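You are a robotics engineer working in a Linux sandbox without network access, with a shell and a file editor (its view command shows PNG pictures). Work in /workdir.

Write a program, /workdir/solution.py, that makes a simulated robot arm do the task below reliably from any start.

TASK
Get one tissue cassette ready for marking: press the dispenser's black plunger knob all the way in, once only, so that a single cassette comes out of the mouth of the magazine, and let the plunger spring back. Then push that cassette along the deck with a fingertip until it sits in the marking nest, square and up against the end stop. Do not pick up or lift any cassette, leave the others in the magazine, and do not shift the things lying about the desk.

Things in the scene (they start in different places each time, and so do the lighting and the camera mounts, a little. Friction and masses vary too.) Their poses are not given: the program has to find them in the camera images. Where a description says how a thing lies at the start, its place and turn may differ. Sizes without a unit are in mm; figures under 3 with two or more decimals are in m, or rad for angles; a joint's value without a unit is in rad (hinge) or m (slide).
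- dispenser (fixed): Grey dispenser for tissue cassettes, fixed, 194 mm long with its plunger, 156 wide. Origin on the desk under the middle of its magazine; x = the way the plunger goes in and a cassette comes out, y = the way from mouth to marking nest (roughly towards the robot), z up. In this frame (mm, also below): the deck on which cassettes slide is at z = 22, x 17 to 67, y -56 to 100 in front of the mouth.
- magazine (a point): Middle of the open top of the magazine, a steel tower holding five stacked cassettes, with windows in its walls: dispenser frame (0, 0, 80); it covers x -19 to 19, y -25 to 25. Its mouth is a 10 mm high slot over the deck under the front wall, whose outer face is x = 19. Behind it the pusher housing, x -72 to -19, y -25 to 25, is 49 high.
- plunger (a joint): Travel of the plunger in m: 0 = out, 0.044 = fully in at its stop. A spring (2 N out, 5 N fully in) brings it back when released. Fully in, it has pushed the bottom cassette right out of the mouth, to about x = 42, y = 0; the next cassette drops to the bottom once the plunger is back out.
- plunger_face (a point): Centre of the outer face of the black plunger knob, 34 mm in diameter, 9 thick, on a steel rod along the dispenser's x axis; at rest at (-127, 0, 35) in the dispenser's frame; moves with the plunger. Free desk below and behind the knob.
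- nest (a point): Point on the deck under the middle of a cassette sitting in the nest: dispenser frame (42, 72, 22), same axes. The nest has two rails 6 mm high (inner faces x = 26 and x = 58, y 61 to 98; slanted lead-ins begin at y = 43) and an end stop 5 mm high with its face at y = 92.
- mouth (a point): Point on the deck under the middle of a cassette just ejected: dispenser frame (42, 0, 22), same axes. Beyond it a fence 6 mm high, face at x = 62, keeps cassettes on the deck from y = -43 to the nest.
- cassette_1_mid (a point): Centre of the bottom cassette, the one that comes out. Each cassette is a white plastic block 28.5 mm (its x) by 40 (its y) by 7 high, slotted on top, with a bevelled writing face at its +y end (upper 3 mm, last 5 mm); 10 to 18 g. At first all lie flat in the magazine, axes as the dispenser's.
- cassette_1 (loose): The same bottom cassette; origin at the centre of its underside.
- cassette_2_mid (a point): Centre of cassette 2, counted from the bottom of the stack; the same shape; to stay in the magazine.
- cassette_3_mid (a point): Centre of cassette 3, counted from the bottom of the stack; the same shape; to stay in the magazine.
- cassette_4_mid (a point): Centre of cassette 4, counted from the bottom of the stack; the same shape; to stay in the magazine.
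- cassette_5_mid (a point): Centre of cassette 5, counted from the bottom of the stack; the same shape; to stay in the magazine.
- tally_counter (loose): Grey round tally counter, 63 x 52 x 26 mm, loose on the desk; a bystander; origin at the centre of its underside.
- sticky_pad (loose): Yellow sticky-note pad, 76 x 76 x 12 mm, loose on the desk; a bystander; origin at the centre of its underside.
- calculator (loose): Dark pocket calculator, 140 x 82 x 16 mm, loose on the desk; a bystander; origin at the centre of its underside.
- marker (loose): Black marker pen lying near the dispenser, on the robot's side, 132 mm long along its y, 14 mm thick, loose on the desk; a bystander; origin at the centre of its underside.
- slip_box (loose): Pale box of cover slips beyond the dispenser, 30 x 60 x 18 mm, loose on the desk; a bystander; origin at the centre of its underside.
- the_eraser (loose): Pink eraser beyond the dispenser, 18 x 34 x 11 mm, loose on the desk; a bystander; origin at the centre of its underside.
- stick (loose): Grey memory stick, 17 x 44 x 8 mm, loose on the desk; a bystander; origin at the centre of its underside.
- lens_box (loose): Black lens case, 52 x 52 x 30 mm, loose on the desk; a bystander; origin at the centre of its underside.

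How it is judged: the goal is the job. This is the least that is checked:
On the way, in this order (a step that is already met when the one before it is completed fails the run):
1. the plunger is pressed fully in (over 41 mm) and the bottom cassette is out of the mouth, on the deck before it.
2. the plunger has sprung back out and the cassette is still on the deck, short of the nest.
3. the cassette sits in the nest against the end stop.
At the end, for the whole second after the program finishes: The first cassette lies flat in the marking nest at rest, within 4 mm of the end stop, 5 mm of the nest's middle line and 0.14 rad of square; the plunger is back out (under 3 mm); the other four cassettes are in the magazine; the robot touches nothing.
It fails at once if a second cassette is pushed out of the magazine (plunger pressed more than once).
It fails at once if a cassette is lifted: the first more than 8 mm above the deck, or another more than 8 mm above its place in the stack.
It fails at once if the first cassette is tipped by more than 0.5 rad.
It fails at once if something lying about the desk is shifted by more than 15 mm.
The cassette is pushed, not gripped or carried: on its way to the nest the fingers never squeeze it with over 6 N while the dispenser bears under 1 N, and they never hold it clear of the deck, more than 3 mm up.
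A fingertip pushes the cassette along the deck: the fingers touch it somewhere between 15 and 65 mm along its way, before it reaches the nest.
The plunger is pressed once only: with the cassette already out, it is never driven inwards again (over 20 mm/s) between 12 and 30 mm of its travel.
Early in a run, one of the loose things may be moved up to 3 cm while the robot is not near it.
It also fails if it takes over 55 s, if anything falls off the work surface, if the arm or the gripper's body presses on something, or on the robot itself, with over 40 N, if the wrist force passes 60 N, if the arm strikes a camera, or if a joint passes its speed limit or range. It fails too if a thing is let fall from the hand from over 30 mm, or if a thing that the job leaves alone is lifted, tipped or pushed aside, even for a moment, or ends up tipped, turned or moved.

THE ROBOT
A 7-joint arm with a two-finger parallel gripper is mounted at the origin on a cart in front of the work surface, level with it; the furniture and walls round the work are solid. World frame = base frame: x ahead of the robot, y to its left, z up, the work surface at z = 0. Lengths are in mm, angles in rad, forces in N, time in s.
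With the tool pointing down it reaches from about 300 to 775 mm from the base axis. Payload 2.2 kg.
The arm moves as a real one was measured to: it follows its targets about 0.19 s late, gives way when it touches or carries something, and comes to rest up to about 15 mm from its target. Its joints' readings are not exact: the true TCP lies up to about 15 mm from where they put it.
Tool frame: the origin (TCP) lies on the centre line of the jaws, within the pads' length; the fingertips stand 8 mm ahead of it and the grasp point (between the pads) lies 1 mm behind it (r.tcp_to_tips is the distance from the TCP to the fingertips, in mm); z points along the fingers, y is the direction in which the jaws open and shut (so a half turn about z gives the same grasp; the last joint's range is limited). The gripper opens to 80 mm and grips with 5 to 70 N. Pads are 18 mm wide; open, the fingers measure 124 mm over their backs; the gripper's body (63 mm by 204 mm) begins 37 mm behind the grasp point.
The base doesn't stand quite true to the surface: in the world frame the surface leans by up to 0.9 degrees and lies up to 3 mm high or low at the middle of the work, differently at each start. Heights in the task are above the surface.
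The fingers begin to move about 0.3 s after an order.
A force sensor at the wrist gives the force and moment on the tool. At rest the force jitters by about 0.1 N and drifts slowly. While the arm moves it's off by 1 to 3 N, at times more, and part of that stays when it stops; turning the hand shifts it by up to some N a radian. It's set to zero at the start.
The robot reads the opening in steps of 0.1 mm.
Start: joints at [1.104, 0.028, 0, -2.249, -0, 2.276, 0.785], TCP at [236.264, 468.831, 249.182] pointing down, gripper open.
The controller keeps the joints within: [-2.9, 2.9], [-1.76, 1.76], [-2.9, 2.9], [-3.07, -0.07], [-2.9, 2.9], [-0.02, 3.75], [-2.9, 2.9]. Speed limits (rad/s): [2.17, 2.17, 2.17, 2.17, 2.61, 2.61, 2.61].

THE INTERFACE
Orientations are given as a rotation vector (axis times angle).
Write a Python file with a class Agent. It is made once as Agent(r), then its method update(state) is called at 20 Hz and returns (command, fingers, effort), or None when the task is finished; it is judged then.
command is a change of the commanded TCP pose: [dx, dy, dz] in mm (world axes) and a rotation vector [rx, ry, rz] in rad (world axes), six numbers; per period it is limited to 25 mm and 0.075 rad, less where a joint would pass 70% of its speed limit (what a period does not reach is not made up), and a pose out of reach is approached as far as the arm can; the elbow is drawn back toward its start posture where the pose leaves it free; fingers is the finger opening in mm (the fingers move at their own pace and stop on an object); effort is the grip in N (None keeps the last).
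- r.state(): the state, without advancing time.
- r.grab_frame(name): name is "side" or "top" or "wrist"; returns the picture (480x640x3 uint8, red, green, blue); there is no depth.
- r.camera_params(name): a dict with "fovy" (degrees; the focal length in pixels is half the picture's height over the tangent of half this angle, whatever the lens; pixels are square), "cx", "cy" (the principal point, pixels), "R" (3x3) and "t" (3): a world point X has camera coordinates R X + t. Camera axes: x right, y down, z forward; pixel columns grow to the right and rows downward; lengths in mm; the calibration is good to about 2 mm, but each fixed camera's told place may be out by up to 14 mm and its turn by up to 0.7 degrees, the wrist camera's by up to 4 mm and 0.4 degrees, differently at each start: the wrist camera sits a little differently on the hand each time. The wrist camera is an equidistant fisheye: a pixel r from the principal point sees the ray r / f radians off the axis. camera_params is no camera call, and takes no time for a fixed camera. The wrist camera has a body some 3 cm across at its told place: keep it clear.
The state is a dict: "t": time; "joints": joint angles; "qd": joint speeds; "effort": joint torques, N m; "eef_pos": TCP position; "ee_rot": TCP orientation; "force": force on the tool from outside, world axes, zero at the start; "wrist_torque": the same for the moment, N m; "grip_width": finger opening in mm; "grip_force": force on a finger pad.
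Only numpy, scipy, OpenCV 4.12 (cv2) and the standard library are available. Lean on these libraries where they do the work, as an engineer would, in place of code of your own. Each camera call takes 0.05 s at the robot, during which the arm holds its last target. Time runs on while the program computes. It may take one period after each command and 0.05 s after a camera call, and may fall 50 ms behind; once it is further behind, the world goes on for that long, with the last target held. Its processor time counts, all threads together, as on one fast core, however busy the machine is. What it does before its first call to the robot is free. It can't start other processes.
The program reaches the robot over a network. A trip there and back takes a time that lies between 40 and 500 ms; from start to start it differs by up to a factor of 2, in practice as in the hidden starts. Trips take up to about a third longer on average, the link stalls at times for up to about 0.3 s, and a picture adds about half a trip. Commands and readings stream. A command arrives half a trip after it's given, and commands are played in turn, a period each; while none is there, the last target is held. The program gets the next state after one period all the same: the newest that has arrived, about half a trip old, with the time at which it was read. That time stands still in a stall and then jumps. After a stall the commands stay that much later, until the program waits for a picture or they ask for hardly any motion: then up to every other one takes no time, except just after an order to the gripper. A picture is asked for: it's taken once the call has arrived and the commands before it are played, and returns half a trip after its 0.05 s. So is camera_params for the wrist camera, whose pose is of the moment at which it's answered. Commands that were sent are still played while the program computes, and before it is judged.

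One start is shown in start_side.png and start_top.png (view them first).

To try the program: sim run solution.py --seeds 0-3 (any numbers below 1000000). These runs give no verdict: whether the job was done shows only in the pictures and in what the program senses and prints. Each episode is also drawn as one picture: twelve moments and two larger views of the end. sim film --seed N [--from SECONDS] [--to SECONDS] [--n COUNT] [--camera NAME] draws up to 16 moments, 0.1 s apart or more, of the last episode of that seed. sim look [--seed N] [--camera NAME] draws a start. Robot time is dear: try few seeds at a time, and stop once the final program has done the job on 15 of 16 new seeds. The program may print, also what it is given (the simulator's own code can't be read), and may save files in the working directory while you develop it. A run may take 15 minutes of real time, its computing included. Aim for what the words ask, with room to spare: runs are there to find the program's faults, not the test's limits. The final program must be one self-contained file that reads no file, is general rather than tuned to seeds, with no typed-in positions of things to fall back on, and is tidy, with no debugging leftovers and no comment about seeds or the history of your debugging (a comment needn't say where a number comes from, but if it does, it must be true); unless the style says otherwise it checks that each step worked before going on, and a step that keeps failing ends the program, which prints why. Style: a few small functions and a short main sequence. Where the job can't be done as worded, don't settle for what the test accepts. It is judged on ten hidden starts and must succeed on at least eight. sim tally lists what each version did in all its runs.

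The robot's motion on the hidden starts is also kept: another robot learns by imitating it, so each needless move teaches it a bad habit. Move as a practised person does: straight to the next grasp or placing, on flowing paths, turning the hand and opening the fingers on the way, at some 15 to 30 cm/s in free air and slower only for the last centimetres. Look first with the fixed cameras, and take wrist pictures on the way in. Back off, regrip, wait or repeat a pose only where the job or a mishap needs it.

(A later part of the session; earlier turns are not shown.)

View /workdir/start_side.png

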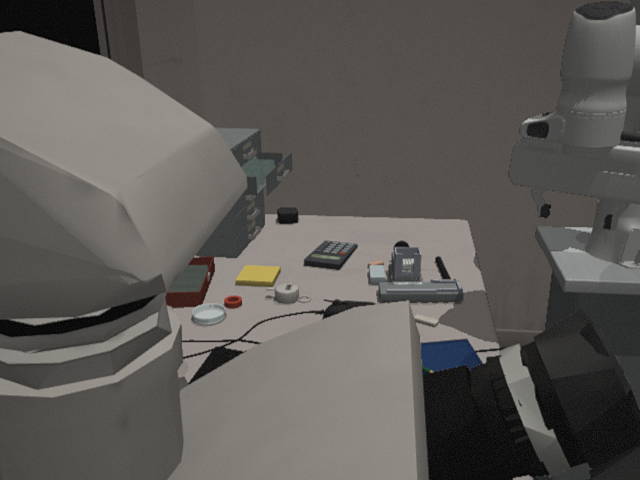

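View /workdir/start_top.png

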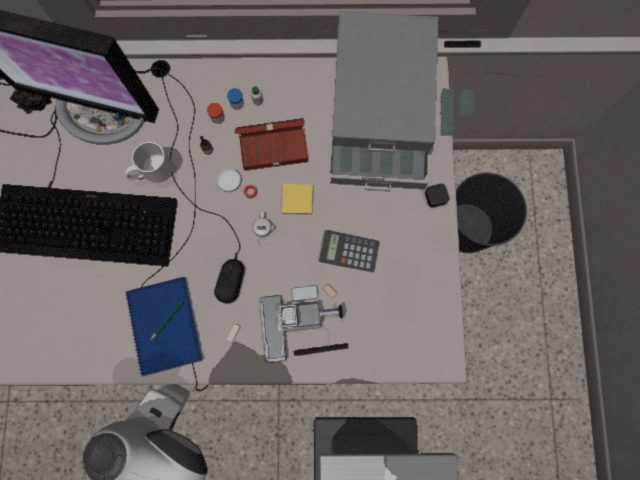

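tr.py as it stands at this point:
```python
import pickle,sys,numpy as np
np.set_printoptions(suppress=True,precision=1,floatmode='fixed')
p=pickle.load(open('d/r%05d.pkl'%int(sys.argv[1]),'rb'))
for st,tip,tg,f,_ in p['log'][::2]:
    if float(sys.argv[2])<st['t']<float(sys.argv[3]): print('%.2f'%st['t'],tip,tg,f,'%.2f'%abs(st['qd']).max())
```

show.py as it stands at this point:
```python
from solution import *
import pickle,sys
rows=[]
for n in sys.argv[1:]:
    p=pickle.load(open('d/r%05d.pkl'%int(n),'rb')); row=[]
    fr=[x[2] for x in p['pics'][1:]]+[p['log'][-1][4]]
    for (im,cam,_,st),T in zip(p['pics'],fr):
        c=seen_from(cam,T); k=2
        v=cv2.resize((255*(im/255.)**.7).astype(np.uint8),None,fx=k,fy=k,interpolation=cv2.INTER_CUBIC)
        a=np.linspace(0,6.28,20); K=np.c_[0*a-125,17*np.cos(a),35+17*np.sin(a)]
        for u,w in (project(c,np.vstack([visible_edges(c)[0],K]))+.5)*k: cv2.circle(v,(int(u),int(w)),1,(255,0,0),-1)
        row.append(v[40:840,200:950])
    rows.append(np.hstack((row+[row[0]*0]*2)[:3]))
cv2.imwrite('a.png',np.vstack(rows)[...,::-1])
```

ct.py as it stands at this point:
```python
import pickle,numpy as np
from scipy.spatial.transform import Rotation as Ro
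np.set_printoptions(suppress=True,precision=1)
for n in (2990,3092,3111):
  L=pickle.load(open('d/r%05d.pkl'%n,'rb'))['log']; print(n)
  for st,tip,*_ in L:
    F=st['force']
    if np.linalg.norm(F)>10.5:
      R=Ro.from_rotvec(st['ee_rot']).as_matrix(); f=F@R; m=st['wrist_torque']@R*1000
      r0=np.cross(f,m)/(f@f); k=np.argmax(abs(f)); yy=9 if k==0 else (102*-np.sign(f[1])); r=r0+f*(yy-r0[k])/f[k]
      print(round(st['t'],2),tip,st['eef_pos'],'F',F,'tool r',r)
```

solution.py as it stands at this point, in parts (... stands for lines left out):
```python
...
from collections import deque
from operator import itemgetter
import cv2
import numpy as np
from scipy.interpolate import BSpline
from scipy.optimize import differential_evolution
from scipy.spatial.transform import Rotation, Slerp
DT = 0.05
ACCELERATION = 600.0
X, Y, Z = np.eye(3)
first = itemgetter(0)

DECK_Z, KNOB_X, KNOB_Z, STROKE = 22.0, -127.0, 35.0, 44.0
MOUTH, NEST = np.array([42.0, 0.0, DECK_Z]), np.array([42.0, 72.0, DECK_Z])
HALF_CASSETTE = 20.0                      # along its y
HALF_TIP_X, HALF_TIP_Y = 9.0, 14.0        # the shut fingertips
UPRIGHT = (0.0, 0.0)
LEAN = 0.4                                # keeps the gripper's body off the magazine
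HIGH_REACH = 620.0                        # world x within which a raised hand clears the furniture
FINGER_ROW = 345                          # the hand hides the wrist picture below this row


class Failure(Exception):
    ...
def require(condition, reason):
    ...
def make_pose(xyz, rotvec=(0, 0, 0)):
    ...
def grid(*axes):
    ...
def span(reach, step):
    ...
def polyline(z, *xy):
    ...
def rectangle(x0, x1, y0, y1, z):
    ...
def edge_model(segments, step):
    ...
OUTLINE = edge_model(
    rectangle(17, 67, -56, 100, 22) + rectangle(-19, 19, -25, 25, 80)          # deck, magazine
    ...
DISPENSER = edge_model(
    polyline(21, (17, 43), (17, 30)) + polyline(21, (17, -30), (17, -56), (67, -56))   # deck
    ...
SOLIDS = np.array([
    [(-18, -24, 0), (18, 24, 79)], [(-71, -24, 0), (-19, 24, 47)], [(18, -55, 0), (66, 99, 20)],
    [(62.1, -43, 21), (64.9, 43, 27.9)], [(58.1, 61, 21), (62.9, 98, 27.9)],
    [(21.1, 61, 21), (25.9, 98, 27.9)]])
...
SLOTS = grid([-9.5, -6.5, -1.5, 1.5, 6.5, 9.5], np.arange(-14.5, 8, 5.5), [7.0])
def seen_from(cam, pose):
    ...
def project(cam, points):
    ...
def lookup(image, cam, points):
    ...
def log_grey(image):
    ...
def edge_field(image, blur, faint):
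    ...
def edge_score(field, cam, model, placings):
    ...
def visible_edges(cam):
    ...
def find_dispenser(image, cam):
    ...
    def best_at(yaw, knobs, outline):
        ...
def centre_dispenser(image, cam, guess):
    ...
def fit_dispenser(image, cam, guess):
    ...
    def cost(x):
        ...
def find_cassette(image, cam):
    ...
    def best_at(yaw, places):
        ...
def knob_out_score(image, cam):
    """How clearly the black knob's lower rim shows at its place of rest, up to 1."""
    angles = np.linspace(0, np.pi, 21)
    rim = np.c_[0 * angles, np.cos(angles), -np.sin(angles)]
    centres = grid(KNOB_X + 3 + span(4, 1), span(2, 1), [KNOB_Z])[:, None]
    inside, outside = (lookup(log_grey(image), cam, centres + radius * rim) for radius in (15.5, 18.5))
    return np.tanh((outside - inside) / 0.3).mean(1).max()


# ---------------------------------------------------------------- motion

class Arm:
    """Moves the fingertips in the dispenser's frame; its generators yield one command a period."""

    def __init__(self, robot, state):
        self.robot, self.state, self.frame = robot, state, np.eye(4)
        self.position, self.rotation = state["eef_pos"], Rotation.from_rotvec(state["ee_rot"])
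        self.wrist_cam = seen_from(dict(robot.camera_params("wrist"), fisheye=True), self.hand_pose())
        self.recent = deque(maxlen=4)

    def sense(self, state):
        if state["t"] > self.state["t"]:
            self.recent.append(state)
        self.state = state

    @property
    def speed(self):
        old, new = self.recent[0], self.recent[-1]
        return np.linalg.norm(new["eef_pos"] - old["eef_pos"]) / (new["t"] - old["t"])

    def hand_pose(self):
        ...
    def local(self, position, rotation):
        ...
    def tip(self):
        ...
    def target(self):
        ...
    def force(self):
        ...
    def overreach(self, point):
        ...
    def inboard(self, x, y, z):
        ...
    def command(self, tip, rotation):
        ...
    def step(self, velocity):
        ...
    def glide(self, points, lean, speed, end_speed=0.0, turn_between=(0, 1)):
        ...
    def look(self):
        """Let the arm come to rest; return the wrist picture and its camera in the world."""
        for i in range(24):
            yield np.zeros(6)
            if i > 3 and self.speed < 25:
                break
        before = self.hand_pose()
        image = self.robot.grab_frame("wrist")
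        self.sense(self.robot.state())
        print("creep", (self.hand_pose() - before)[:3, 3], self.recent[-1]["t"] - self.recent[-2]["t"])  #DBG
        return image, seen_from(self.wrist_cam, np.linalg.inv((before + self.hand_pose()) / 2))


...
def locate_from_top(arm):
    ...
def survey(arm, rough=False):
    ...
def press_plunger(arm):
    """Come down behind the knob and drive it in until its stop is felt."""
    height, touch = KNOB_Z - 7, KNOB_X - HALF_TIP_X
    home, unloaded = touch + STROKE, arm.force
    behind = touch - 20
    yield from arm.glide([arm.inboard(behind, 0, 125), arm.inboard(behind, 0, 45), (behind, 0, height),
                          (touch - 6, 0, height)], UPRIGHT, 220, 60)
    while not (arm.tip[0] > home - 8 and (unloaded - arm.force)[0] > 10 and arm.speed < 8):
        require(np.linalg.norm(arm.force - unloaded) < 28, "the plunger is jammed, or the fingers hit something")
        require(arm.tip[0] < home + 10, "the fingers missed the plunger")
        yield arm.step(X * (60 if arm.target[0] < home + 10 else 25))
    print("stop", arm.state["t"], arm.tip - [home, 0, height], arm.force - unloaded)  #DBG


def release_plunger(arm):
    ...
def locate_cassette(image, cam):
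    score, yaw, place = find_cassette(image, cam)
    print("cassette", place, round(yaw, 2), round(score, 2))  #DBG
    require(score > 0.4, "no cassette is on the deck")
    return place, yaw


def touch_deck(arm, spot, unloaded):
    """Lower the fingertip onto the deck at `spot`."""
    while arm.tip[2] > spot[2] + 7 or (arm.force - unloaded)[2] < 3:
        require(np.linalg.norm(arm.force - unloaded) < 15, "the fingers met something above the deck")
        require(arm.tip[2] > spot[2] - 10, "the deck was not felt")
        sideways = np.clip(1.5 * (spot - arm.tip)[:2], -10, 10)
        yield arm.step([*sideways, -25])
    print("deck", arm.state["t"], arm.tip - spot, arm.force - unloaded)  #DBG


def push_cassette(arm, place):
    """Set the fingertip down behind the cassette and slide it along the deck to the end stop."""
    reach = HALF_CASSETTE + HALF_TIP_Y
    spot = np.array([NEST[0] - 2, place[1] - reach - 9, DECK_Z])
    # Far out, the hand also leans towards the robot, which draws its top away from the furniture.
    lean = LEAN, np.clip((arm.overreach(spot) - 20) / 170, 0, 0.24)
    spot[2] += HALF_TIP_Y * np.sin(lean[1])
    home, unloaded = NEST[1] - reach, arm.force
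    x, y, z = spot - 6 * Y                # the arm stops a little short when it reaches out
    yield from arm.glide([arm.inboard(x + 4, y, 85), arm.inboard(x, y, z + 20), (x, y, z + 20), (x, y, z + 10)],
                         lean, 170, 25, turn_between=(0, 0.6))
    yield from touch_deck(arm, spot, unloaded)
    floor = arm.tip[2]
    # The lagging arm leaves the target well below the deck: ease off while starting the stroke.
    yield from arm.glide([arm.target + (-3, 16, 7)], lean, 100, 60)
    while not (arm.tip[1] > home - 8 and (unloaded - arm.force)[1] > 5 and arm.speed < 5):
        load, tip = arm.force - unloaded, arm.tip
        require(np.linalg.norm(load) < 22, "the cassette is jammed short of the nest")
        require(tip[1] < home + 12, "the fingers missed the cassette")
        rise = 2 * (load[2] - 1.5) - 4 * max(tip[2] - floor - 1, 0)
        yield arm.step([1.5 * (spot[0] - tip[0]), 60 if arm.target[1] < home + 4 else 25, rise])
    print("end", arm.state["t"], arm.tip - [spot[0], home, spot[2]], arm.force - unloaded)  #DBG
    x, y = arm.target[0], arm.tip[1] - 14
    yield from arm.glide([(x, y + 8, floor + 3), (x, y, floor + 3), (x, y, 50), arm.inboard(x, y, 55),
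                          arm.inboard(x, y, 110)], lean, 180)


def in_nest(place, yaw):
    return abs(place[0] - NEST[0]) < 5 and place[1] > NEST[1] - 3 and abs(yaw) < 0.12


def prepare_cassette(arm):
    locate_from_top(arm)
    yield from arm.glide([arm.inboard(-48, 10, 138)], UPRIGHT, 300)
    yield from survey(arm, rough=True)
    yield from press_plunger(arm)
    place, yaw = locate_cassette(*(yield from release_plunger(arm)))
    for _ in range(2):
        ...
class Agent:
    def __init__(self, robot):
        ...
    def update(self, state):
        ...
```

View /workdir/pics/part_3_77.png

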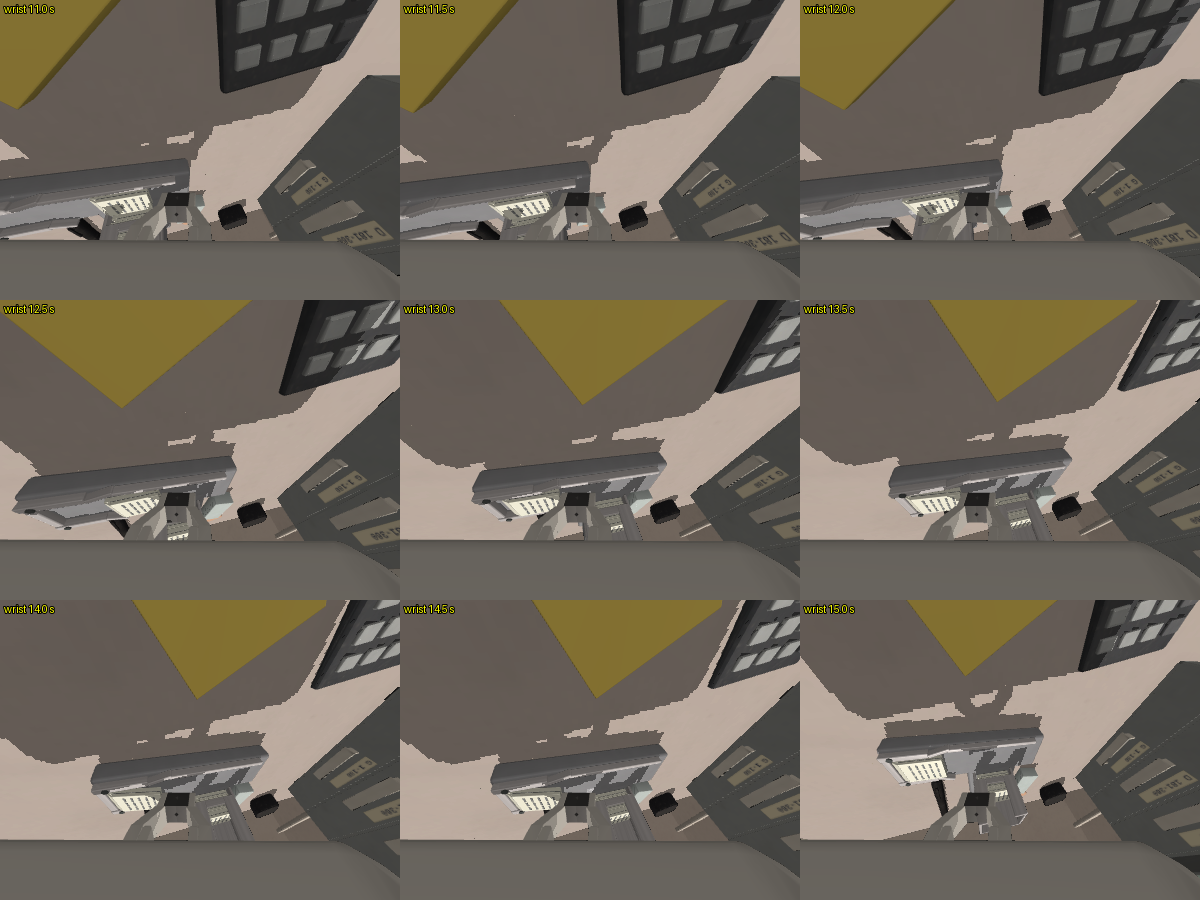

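```bash
cd /workdir; python3 - <<'E'
s=open('solution.py').read()
def rep(a,b):
    global s
    assert s.count(a)==1,a
    s=s.replace(a,b)
def between(a,b,new):
    global s
    i=s.index(a); j=s.index(b,i); s=s[:i]+new+s[j:]
rep('''    def speed(self):
        old, new = self.recent[0], self.recent[-1]
        return np.linalg.norm(new["eef_pos"] - old["eef_pos"]) / (new["t"] - old["t"])
''','''    def velocity(self):
        old, new = self.recent[0], self.recent[-1]
        return (new["eef_pos"] - old["eef_pos"]) @ self.frame[:3, :3] / (new["t"] - old["t"])
''')
rep("self.speed < 25","np.linalg.norm(self.velocity) < 25")
rep("arm.speed < 8","arm.velocity[0] < 8")
between("def touch_deck","def in_nest",'''def touch_deck(arm, spot, unloaded):
    """Lower the fingertip onto the deck at `spot`."""
    while arm.tip[2] > spot[2] + 7 or (arm.force - unloaded)[2] < 3:
        require(np.linalg.norm(arm.force - unloaded) < 15, "the fingers met something above the deck")
        require(arm.tip[2] > spot[2] - 10, "the deck was not felt")
        sideways = np.clip(1.5 * (spot - arm.tip)[:2], -10, 10)
        yield arm.step([*sideways, -25])
    print("deck", arm.state["t"], arm.tip - spot, arm.force - unloaded)  #DBG


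def slide_to_stop(arm, lane, unloaded):
    """Slide the fingertip, resting lightly on the deck, along x = `lane` until the end stop is felt."""
    home, floor = NEST[1] - TIP_TO_CASSETTE, arm.tip[2]
    while not (arm.tip[1] > home - 8 and (unloaded - arm.force)[1] > 4.5 and arm.velocity[1] < 6):
        load, tip = arm.force - unloaded, arm.tip
        require(np.linalg.norm(load) < 18, "the cassette is jammed short of the nest")
        require(tip[1] < home + 12, "the fingers missed the cassette")
        forward = np.clip(3 * (home + 16 - arm.target[1]), 18, 65)
        # Near the stop the finger bears down a little, or the arm's give would lever the cassette up.
        rise = 2 * (load[2] - 2.5) if forward > 40 else -6
        yield arm.step([1.5 * (lane - tip[0]), forward, rise - 4 * max(tip[2] - floor - 1, 0)])
    print("end", arm.state["t"], arm.tip - [lane, home, floor], arm.force - unloaded)  #DBG


def push_cassette(arm, place):
    """Set the fingertip down behind the cassette, push it home, and back away before rising."""
    spot, unloaded = np.array([NEST[0] - 2, place[1] - TIP_TO_CASSETTE - 9, DECK_Z]), arm.force
    # Far out, the hand also leans towards the robot, which draws its top away from the furniture.
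    lean = LEAN, np.clip((arm.overreach(spot) - 20) / 170, 0, 0.24)
    spot[2] += HALF_TIP_Y * np.sin(lean[1])
    x, y, z = spot - 5 * Y                # the arm stops a little short when it reaches out
    yield from arm.glide([arm.inboard(x + 4, y, 85), arm.inboard(x, y, z + 20), (x, y, z + 20), (x, y, z + 10)],
                         lean, 170, 25, turn_between=(0, 0.6))
    yield from touch_deck(arm, spot, unloaded)
    # The lagging arm leaves its target well below the deck: ease off while starting the stroke.
    yield from arm.glide([arm.target + (-3, 16, 7)], lean, 100, 65)
    yield from slide_to_stop(arm, spot[0], unloaded)
    (x, _, low), y = arm.target, arm.tip[1] - 14
    yield from arm.glide([(x, y + 10, low), (x, y, z), (x, y, 50), arm.inboard(x, y, 55), arm.inboard(x, y, 110)],
                         lean, 180)


''')
rep("HALF_CASSETTE = 20.0                      # along its y\n","")
rep("UPRIGHT = (","TIP_TO_CASSETTE = HALF_TIP_Y + 20.0       # between their middles while pushing\nUPRIGHT = (")
open('solution.py','w').write(s)
E
cat >> wrap.txt <<'E'
_s=slide_to_stop
def slide_to_stop(arm,lane,un):
    Agent.mark=len(Agent.log); Agent.un=un
    yield from _s(arm,lane,un)
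    Agent.mark2=len(Agent.log)
_B=Agent.update
def _u(s,st):
    c=_B(s,st)
    if c is None and hasattr(Agent,'mark2'):
        L=Agent.log; tip=np.array([l[1] for l in L]); F=np.array([l[3] for l in L])-Agent.un; a,b=Agent.mark,Agent.mark2
        k=[i for i in range(b-5,b+16) if tip[i,1]>tip[b-1,1]-.7]
        d=[i for i in range(a-40,a) if tip[i,2]<tip[a,2]+8]
        print('x range',tip[a:b,0].min().round(1),tip[a:b,0].max().round(1),'z range',(tip[a:b,2]-tip[a,2]).min().round(1),(tip[a:b,2]-tip[a,2]).max().round(1),'rise at stop',(tip[k,2].max()-tip[b-14:b,2].min()).round(1),'peak Fy',(-F[k,1]).max().round(1),'landing y',tip[d,1].max().round(1))
    return c
Agent.update=_u
E
cat solution.py wrap.txt > dev.py; sim run dev.py --seeds 77 | tee o.txt;  sim run dev.py --seeds 28 | tee -a o.txt; for n in $(awk '$1=="log"{print $2}' o.txt); do python3 tr.py $n 11.5 15.3; echo; done
```

```text
seed 77: ran (16.11 s, 0.55 s of it while the program computed)
  peaks (forces smoothed over 0.04 s; joint_speed as a share of its limit): {'wrist_N': 12.04, 'joint_speed': 0.36}
  printed:
    top 0.44 [642.5  23. ]
    creep [ 0.9  3.1 -0.1] 0.17500000000000027
    fit 0.58 [-15.8   0.3   7.8]
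    stop 6.575 [-0.4  4.4 -5.9] [-10.    4.1   1.8]
    creep [ 0.3 -4.1  0.5] 0.15840000000000032
    fit 0.58 [3.2 0.2 0.4]
    knob [0.31, 0.3, 0.82, 0.21]
    cassette [41.5 -0.2 22. ] 0.02 0.89
    deck 11.0417 [-0.3 -3.2 -0.5] [-0.1  3.   5.4]
    end 13.0917 [ 0.4 -3.   0.4] [ 1.  -6.5  0.9]
    creep [-2.3  0.4 -2.2] 0.19170000000000087
    fit 0.64 [1.9 1.1 0.3]
    cassette [40. 71. 22.] 0.0 0.93
    log 3306
    x range 39.5 40.9 z range -0.1 0.4 rise at stop 0.9 peak Fy 7.7 landing y -45.4
seed 77 drawn, picture: /workdir/pics/film_14_77.png
1 run
seed 28: ran (14.97 s, 0.7 s of it while the program computed)
  peaks (forces smoothed over 0.04 s; joint_speed as a share of its limit): {'wrist_N': 12.53, 'joint_speed': 0.36}
  printed:
    top 0.34 [501.2 256.5]
    creep [-0.7  2.6  0.1] 0.17500000000000027
    fit 0.56 [ -7.2 -12.9  10.4]
    stop 5.5417 [-4.4  4.1 -2.3] [-11.2   1.1   2.1]
    creep [ 0.9 -1.   0.4] 0.17499999999999982
    fit 0.6 [ 0.5  0.7 -1.6]
    knob [0.12, 0.29, 0.82, 0.12]
    cassette [41.  0. 22.] 0.0 0.97
    deck 9.8333 [-1.4 -1.7  3.2] [-1.1  2.5  6.1]
    end 11.925 [ 1.  -2.9  0.4] [ 1.8 -5.7  2.9]
    creep [-1.8 -1.4 -1.8] 0.17499999999999893
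    fit 0.5 [ 0.4 -0.  -0.2]
    cassette [40.  71.2 22. ] 0.0 0.95
    log 3326
    x range 38.7 44.4 z range -0.1 0.4 rise at stop 0.2 peak Fy 7.2 landing y -41.9
seed 28 drawn, picture: /workdir/pics/film_15_28.png
1 run
11.59 [ 39.6 -44.6  24.8] [ 38.4 -13.7  24.9] [ 0.9 -3.6  2.4] 0.10
11.68 [ 39.7 -41.7  24.9] [38.4 -7.2 25.0] [ 1.1 -3.3  2.4] 0.19
11.78 [ 39.8 -36.5  24.8] [38.5 -0.7 25.1] [ 0.6 -3.2  2.3] 0.24
11.89 [ 40.0 -29.7  24.8] [38.5  5.8 25.2] [ 0.9 -2.9  2.5] 0.27
11.98 [ 40.2 -23.5  24.8] [38.5 12.3 25.3] [ 0.9 -2.4  2.3] 0.27
12.09 [ 40.5 -16.2  24.8] [38.4 18.8 25.5] [ 0.4 -2.3  2.7] 0.26
12.19 [40.7 -9.5 24.8] [38.3 25.3 25.5] [ 0.9 -2.6  1.9] 0.26
12.29 [40.8 -2.8 24.8] [38.2 31.8 25.6] [ 1.1 -2.5  2.6] 0.25
12.39 [40.8  3.8 24.8] [38.0 37.9 25.7] [ 1.1 -2.1  2.5] 0.25
12.49 [40.8 10.4 24.8] [37.9 42.4 25.7] [ 1.0 -2.6  2.4] 0.24
12.58 [40.7 16.4 24.8] [37.8 45.6 25.1] [ 1.0 -2.3  2.0] 0.24
12.68 [40.5 22.8 24.8] [37.7 47.9 24.5] [ 0.8 -1.9  2.8] 0.22
12.79 [40.4 29.1 24.8] [37.7 49.7 23.9] [ 1.1 -1.7  2.4] 0.18
12.89 [40.3 33.4 24.8] [37.6 51.5 23.3] [ 0.9 -1.9  3.0] 0.13
12.98 [40.4 34.9 25.2] [37.5 53.3 22.7] [ 1.3 -5.0  0.5] 0.08
13.09 [40.4 35.0 25.2] [37.5 53.5 22.4] [ 1.4 -6.3  0.3] 0.06
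13.18 [40.4 35.1 25.2] [37.5 47.5 22.5] [ 1.5 -7.0  0.2] 0.05
13.28 [40.5 35.1 25.2] [37.5 35.6 22.8] [ 1.4 -7.4  0.4] 0.05
13.39 [40.5 35.1 25.4] [37.5 21.8 29.6] [ 1.2 -7.0  0.3] 0.00
13.49 [40.6 34.9 25.6] [37.5 21.4 47.5] [ 0.9 -4.0 -0.1] 0.01
13.59 [40.3 33.8 26.0] [37.5 23.5 65.2] [ 1.1  1.1 -0.6] 0.06
13.69 [38.9 29.8 28.6] [37.5 23.7 83.2] [ 0.9  1.0 -1.0] 0.17
13.79 [37.5 23.8 35.9] [37.5 23.7 98.1] [ 0.5  0.4 -0.6] 0.21
13.89 [37.2 20.2 48.5] [ 37.5  23.6 107.0] [ 0.5  0.5 -1.9] 0.31
13.99 [37.5 16.8 66.1] [ 37.5  23.6 110.0] [ 0.3 -0.2 -1.4] 0.38
14.08 [38.0 14.2 83.4] [ 37.5  23.6 110.0] [ 0.9  0.0 -0.0] 0.37
14.19 [38.5 13.2 99.7] [ 37.5  23.6 110.0] [0.7 1.1 0.8] 0.27
14.29 [ 38.7  14.2 107.6] [ 37.5  23.6 110.0] [1.5 0.2 0.0] 0.13
14.39 [ 38.7  15.9 109.2] [ 37.5  23.6 110.0] [ 0.9  0.4 -0.1] 0.04

11.58 [41.9 29.1 25.6] [36.0 50.0 22.5] [ 1.7 -3.1  3.8] 0.14
11.68 [41.4 32.8 25.5] [35.7 51.8 21.9] [ 1.8 -3.6  3.7] 0.10
11.78 [41.1 34.9 25.5] [35.6 53.6 21.3] [ 1.6 -4.1  3.7] 0.07
11.88 [41.0 35.1 25.5] [35.4 55.4 20.7] [ 2.6 -5.3  4.6] 0.05
11.98 [41.0 35.2 25.5] [35.4 52.6 20.7] [ 2.2 -6.2  4.1] 0.04
12.08 [41.0 35.2 25.5] [35.4 44.2 20.7] [ 2.6 -7.1  3.9] 0.04
12.18 [41.0 35.2 25.6] [35.4 30.2 21.0] [ 2.7 -6.4  4.0] 0.01
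12.28 [40.8 35.0 25.6] [35.4 21.2 32.7] [ 3.7 -3.9  3.4] 0.00
12.38 [40.7 34.7 25.7] [35.4 21.1 50.1] [ 3.6 -0.4  2.3] 0.03
12.48 [39.6 32.4 26.3] [35.4 21.1 67.5] [ 0.9  0.2 -0.0] 0.08
12.57 [37.4 26.8 28.8] [35.4 21.1 84.8] [ 0.9 -0.4 -1.0] 0.13
12.68 [36.2 20.8 37.3] [35.4 21.1 98.8] [ 1.3 -0.4 -1.6] 0.24
12.78 [36.8 17.8 51.7] [ 35.4  21.1 107.2] [ 1.9 -0.1 -0.5] 0.31
12.88 [37.9 16.1 68.4] [ 35.4  21.1 110.0] [ 1.4  1.1 -1.0] 0.34
12.97 [38.9 14.5 86.6] [ 35.4  21.1 110.0] [ 1.8 -0.0  1.4] 0.30
13.08 [ 39.7  13.4 101.2] [ 35.4  21.1 110.0] [ 1.3 -0.6  1.6] 0.18
13.18 [ 40.0  13.0 107.6] [ 35.4  21.1 110.0] [1.6 0.2 1.1] 0.06
13.28 [ 37.0  14.9 106.6] [ 34.7  21.3 110.1] [1.3 0.0 0.4] 0.03
```

```bash
cd /workdir; sed -i 's/= 9.0, 14.0  /= 9.0, 15.5  /; s/arm.tip\[0\] > home - 8 /arm.tip[0] > home - 11 /' solution.py; cat solution.py wrap.txt > dev.py; sim run dev.py --seeds 200-205 > o.txt; grep -v creep o.txt
```

```text
seed 200: ran (16.1 s, 0.64 s of it while the program computed)
  peaks (forces smoothed over 0.04 s; joint_speed as a share of its limit): {'wrist_N': 13.04, 'joint_speed': 0.35}
  printed:
    top 0.38 [569.7 108.2]
    fit 0.56 [14.1 -9.3  7.8]
    stop 6.5083 [-1.6  4.9 -2.4] [-10.7   3.    0.6]
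    fit 0.64 [3.6 1.1 0.2]
    knob [0.3, 0.27, 0.83, 0.28]
    cassette [41.  0. 22.] 0.0 0.98
    deck 10.8333 [-0.1 -2.3  3.7] [-1.3  4.6  6.5]
    end 12.975 [ 1.3 -1.7 -0.6] [ 0.9 -5.8  2.3]
    fit 0.57 [ 0.3 -1.6  0.2]
    cassette [40.  71.5 22. ] 0.02 0.94
    log 3371
    x range 39.9 42.8 z range -0.7 0.1 rise at stop 0.3 peak Fy 7.8 landing y -42.8
seed 201: ran (15.92 s, 0.58 s of it while the program computed)
  peaks (forces smoothed over 0.04 s; joint_speed as a share of its limit): {'wrist_N': 15.22, 'joint_speed': 0.54}
  printed:
    top 0.35 [489.2 111.8]
    fit 0.61 [-13.5  -7.7   2.5]
    stop 6.3167 [-1.6  3.6 -5.6] [-10.5   3.3   1.7]
    fit 0.6 [2.8 0.6 0.7]
    knob [0.15, 0.3, 0.81, 0.21]
    cassette [41.  0. 22.] 0.0 0.98
    deck 10.7333 [-1.2 -1.7  2.1] [0.5 2.3 6.3]
    end 12.8917 [0.3 0.1 0.2] [ 0.4 -5.   4. ]
    fit 0.54 [ 0.2 -0.4 -1. ]
    cassette [39.5 72.2 22. ] 0.02 0.94
    log 3375
    x range 38.9 41.6 z range -0.2 0.3 rise at stop 0.3 peak Fy 6.3 landing y -42.8
seed 202: ran (16.55 s, 0.66 s of it while the program computed)
  peaks (forces smoothed over 0.04 s; joint_speed as a share of its limit): {'wrist_N': 11.91, 'joint_speed': 0.48}
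  printed:
    top 0.42 [556.8  13.6]
    fit 0.57 [-1.1  4.8  4.8]
    stop 6.925 [ 3.1  1.6 -5.3] [-10.1   2.    0.4]
    fit 0.59 [ 6.3 -0.6  1.2]
    knob [0.26, 0.29, 0.83, 0.2]
    cassette [40.5  0.  22. ] 0.0 0.97
    deck 11.375 [-0.6 -1.2  1.7] [0.6 3.2 7.1]
    end 13.4833 [-0.  -1.9 -0.1] [-0.1 -5.4  2.9]
    fit 0.55 [-1.2 -1.2 -0.4]
    cassette [40.5 72.5 22. ] 0.0 0.95
    log 3376
    x range 38.2 40.0 z range -0.1 0.0 rise at stop 0.3 peak Fy 6.6 landing y -42.6
seed 203: ran (16.99 s, 0.72 s of it while the program computed)
  peaks (forces smoothed over 0.04 s; joint_speed as a share of its limit): {'wrist_N': 13.0, 'joint_speed': 0.4}
  printed:
    top 0.33 [565.5 -21.1]
    fit 0.62 [-26.1 -14.3   8.5]
    stop 7.125 [ 0.2  3.5 -5.9] [-10.6   3.4   1.2]
    fit 0.59 [ 3.2  0.2 -0.3]
    knob [0.18, 0.3, 0.82, 0.12]
    cassette [41.  0. 22.] 0.0 0.98
    deck 11.3917 [ 1.2 -1.2  5.2] [0.5 1.9 3.1]
    end 13.6917 [-0.4  0.6 -0.3] [ 0.2 -4.9  4.7]
    fit 0.56 [ 0.1 -1.6  1.2]
    cassette [40.  71.2 22. ] 0.02 0.97
    log 3374
    x range 38.8 41.2 z range -0.3 0.0 rise at stop 0.3 peak Fy 7.0 landing y -41.6
seed 204: ran (15.66 s, 0.61 s of it while the program computed)
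  peaks (forces smoothed over 0.04 s; joint_speed as a share of its limit): {'wrist_N': 13.34, 'joint_speed': 0.42}
  printed:
    top 0.34 [453.  227.9]
    fit 0.57 [8.6 4.3 8.7]
    stop 5.9917 [ 1.   2.2 -0.6] [-11.1  -0.    2.7]
    fit 0.62 [3.5 0.6 0.5]
    knob [0.22, 0.3, 0.83, 0.38]
    cassette [41.  -0.2 22. ] 0.0 0.97
    deck 10.2167 [-1.3 -1.8  2.7] [-1.1  0.4  5.1]
    end 12.4167 [ 1.  -1.2 -0.2] [ 1.5 -4.5  3. ]
    fit 0.59 [ 1.8 -1.1  0.8]
    cassette [40.  71.2 22. ] 0.02 0.78
    log 3405
    x range 38.9 45.0 z range -0.3 0.0 rise at stop 0.1 peak Fy 7.0 landing y -45.7
seed 205: ran (16.79 s, 0.68 s of it while the program computed)
  peaks (forces smoothed over 0.04 s; joint_speed as a share of its limit): {'wrist_N': 13.17, 'joint_speed': 0.36}
  printed:
    top 0.36 [634.2 -34.3]
    fit 0.52 [-3.9 -2.8  7.9]
    stop 7.1917 [-2.2  4.8 -6.5] [-10.4   5.    1.1]
    fit 0.62 [ 6.1 -0.7  0.9]
    knob [0.23, 0.26, 0.79, 0.07]
    cassette [41.  0. 22.] 0.0 0.97
    deck 11.575 [0.  2.9 0.7] [-0.8  8.3  3.1]
    end 13.6083 [ 0.2 -2.1  0.6] [ 0.6 -6.1  0.6]
    fit 0.5 [1.3 0.3 0.7]
    cassette [39.5 70.8 22. ] 0.02 0.96
    log 3408
    x range 39.6 40.5 z range -0.1 0.6 rise at stop 1.3 peak Fy 7.5 landing y -37.1
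seed 200 drawn, picture: /workdir/pics/film_21_200.png
seed 201 drawn, picture: /workdir/pics/film_21_201.png
seed 202 drawn, picture: /workdir/pics/film_21_202.png
seed 203 drawn, picture: /workdir/pics/film_21_203.png
seed 204 drawn, picture: /workdir/pics/film_21_204.png
seed 205 drawn, picture: /workdir/pics/film_21_205.png
6 run
```

```bash
cd /workdir; python3 tr.py 3408 10.2 12.4; sed -i 's/(2990,3092,3111)/(3408,)/; s/>10.5/>6.5 and 10<st["t"]<12/' ct.py; python3 ct.py; python3 -c "
import pickle
p=pickle.load(open('d/r03408.pkl','rb')); print(p['log'][-1][4].round(2))"; python3 show.py 3408 3405
```

View /workdir/a.png

```text
10.28 [ 15.4  16.6 110.0] [42.1 25.4 66.5] [ 0.2 -0.9  1.2] 0.61
10.38 [27.3 19.4 99.0] [40.7 18.8 52.2] [ 1.0 -0.6  0.9] 0.69
10.47 [38.5 23.7 85.2] [40.1  3.4 46.7] [1.2 0.8 0.4] 0.66
10.57 [45.3 27.0 70.2] [ 40.0 -13.0  45.7] [1.9 0.5 0.0] 0.52
10.68 [46.3 26.4 56.1] [ 40.0 -29.5  45.0] [ 1.0  1.6 -1.2] 0.34
10.78 [43.6 18.5 48.1] [ 40.0 -42.9  42.3] [ 0.5  1.5 -0.2] 0.42
10.88 [41.9  2.6 46.7] [ 40.0 -49.1  37.6] [0.8 0.5 0.2] 0.55
10.97 [ 40.3 -16.0  48.0] [ 40.0 -50.0  34.4] [1.2 0.3 0.7] 0.58
11.07 [ 38.2 -29.6  46.7] [ 40.2 -51.0  31.9] [1.3 6.9 0.3] 0.26
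11.18 [ 37.9 -33.1  39.0] [ 40.5 -52.0  29.4] [-0.2  2.4 -1.1] 0.26
11.27 [ 38.4 -37.1  33.8] [ 40.7 -53.0  26.9] [-0.2  2.0 -0.6] 0.21
11.38 [ 39.7 -41.4  30.3] [ 40.8 -53.6  24.4] [ 0.6  0.6 -0.8] 0.16
11.47 [ 40.0 -41.8  28.0] [ 40.8 -54.0  21.9] [0.0 6.1 1.0] 0.04
11.57 [ 40.0 -41.6  26.4] [ 40.7 -53.7  20.9] [-0.2  8.5  3.1] 0.02
11.67 [ 40.1 -41.6  26.2] [ 39.9 -49.3  22.9] [-0.9 10.2  4.4] 0.01
11.78 [ 40.1 -41.6  26.2] [ 38.4 -41.4  26.3] [-1.0 12.2  5.4] 0.01
11.88 [ 40.1 -41.6  26.2] [ 37.8 -35.0  28.0] [-0.9 11.9  5.7] 0.00
11.97 [ 40.1 -41.5  26.1] [ 37.8 -28.5  28.6] [-0.4  7.1  5.6] 0.01
12.07 [ 39.9 -41.4  26.2] [ 37.8 -22.0  28.8] [0.6 0.6 2.7] 0.03
12.17 [ 39.9 -40.8  26.3] [ 37.8 -15.5  28.6] [ 0.9 -1.7  2.0] 0.07
12.27 [ 39.8 -38.5  26.3] [37.9 -9.0 28.6] [ 0.6 -1.9  2.6] 0.16
12.38 [ 39.6 -33.5  26.3] [37.9 -2.5 28.6] [ 0.4 -2.5  2.3] 0.23
3408
11.07 [ 38.2 -29.6  46.7] [672.4   3.   63.5] F [-6.6  2.4  0.2] tool r [ 12.6 102.  204.7]
11.53 [ 40.  -41.7  27.1] [685.1   2.8  44.1] F [-6.7  1.1  1. ] tool r [ 29.8 102.  155.5]
11.57 [ 40.  -41.6  26.4] [685.1   2.8  43.5] F [-8.5  1.2  2.9] tool r [ 35.6 102.  156.6]
11.62 [ 40.1 -41.6  26.2] [685.1   2.9  43.3] F [-9.7  1.   3.8] tool r [ 43.3 102.  169.9]
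11.67 [ 40.1 -41.6  26.2] [685.1   2.9  43.3] F [-10.3   0.8   4.2] tool r [ 41.8 102.  164.8]
11.72 [ 40.1 -41.6  26.2] [685.1   2.9  43.2] F [-11.6   1.    4.8] tool r [ 36.1 102.  153.6]
11.78 [ 40.1 -41.6  26.2] [685.1   2.9  43.2] F [-12.3   1.    5.1] tool r [ 34.8 102.  147.5]
11.82 [ 40.1 -41.6  26.2] [685.1   2.9  43.2] F [-12.1   1.1   5.4] tool r [ 35.7 102.  153.8]
11.88 [ 40.1 -41.6  26.2] [685.1   2.9  43.2] F [-12.    1.1   5.4] tool r [ 35.7 102.  153.8]
11.92 [ 40.1 -41.6  26.1] [685.    2.9  43.2] F [-10.2   0.9   5.2] tool r [ 41.8 102.  158.1]
11.97 [ 40.1 -41.5  26.1] [685.    2.9  43.2] F [-7.2  0.7  5.4] tool r [ 26.5  25.6 102. ]
[[ 1.700e-01 -9.900e-01 -2.000e-02  6.394e+02]
 [ 9.900e-01  1.700e-01  1.000e-02 -3.196e+01]
 [-1.000e-02 -2.000e-02  1.000e+00  9.910e+00]
 [ 0.000e+00  0.000e+00  0.000e+00  1.000e+00]]
```

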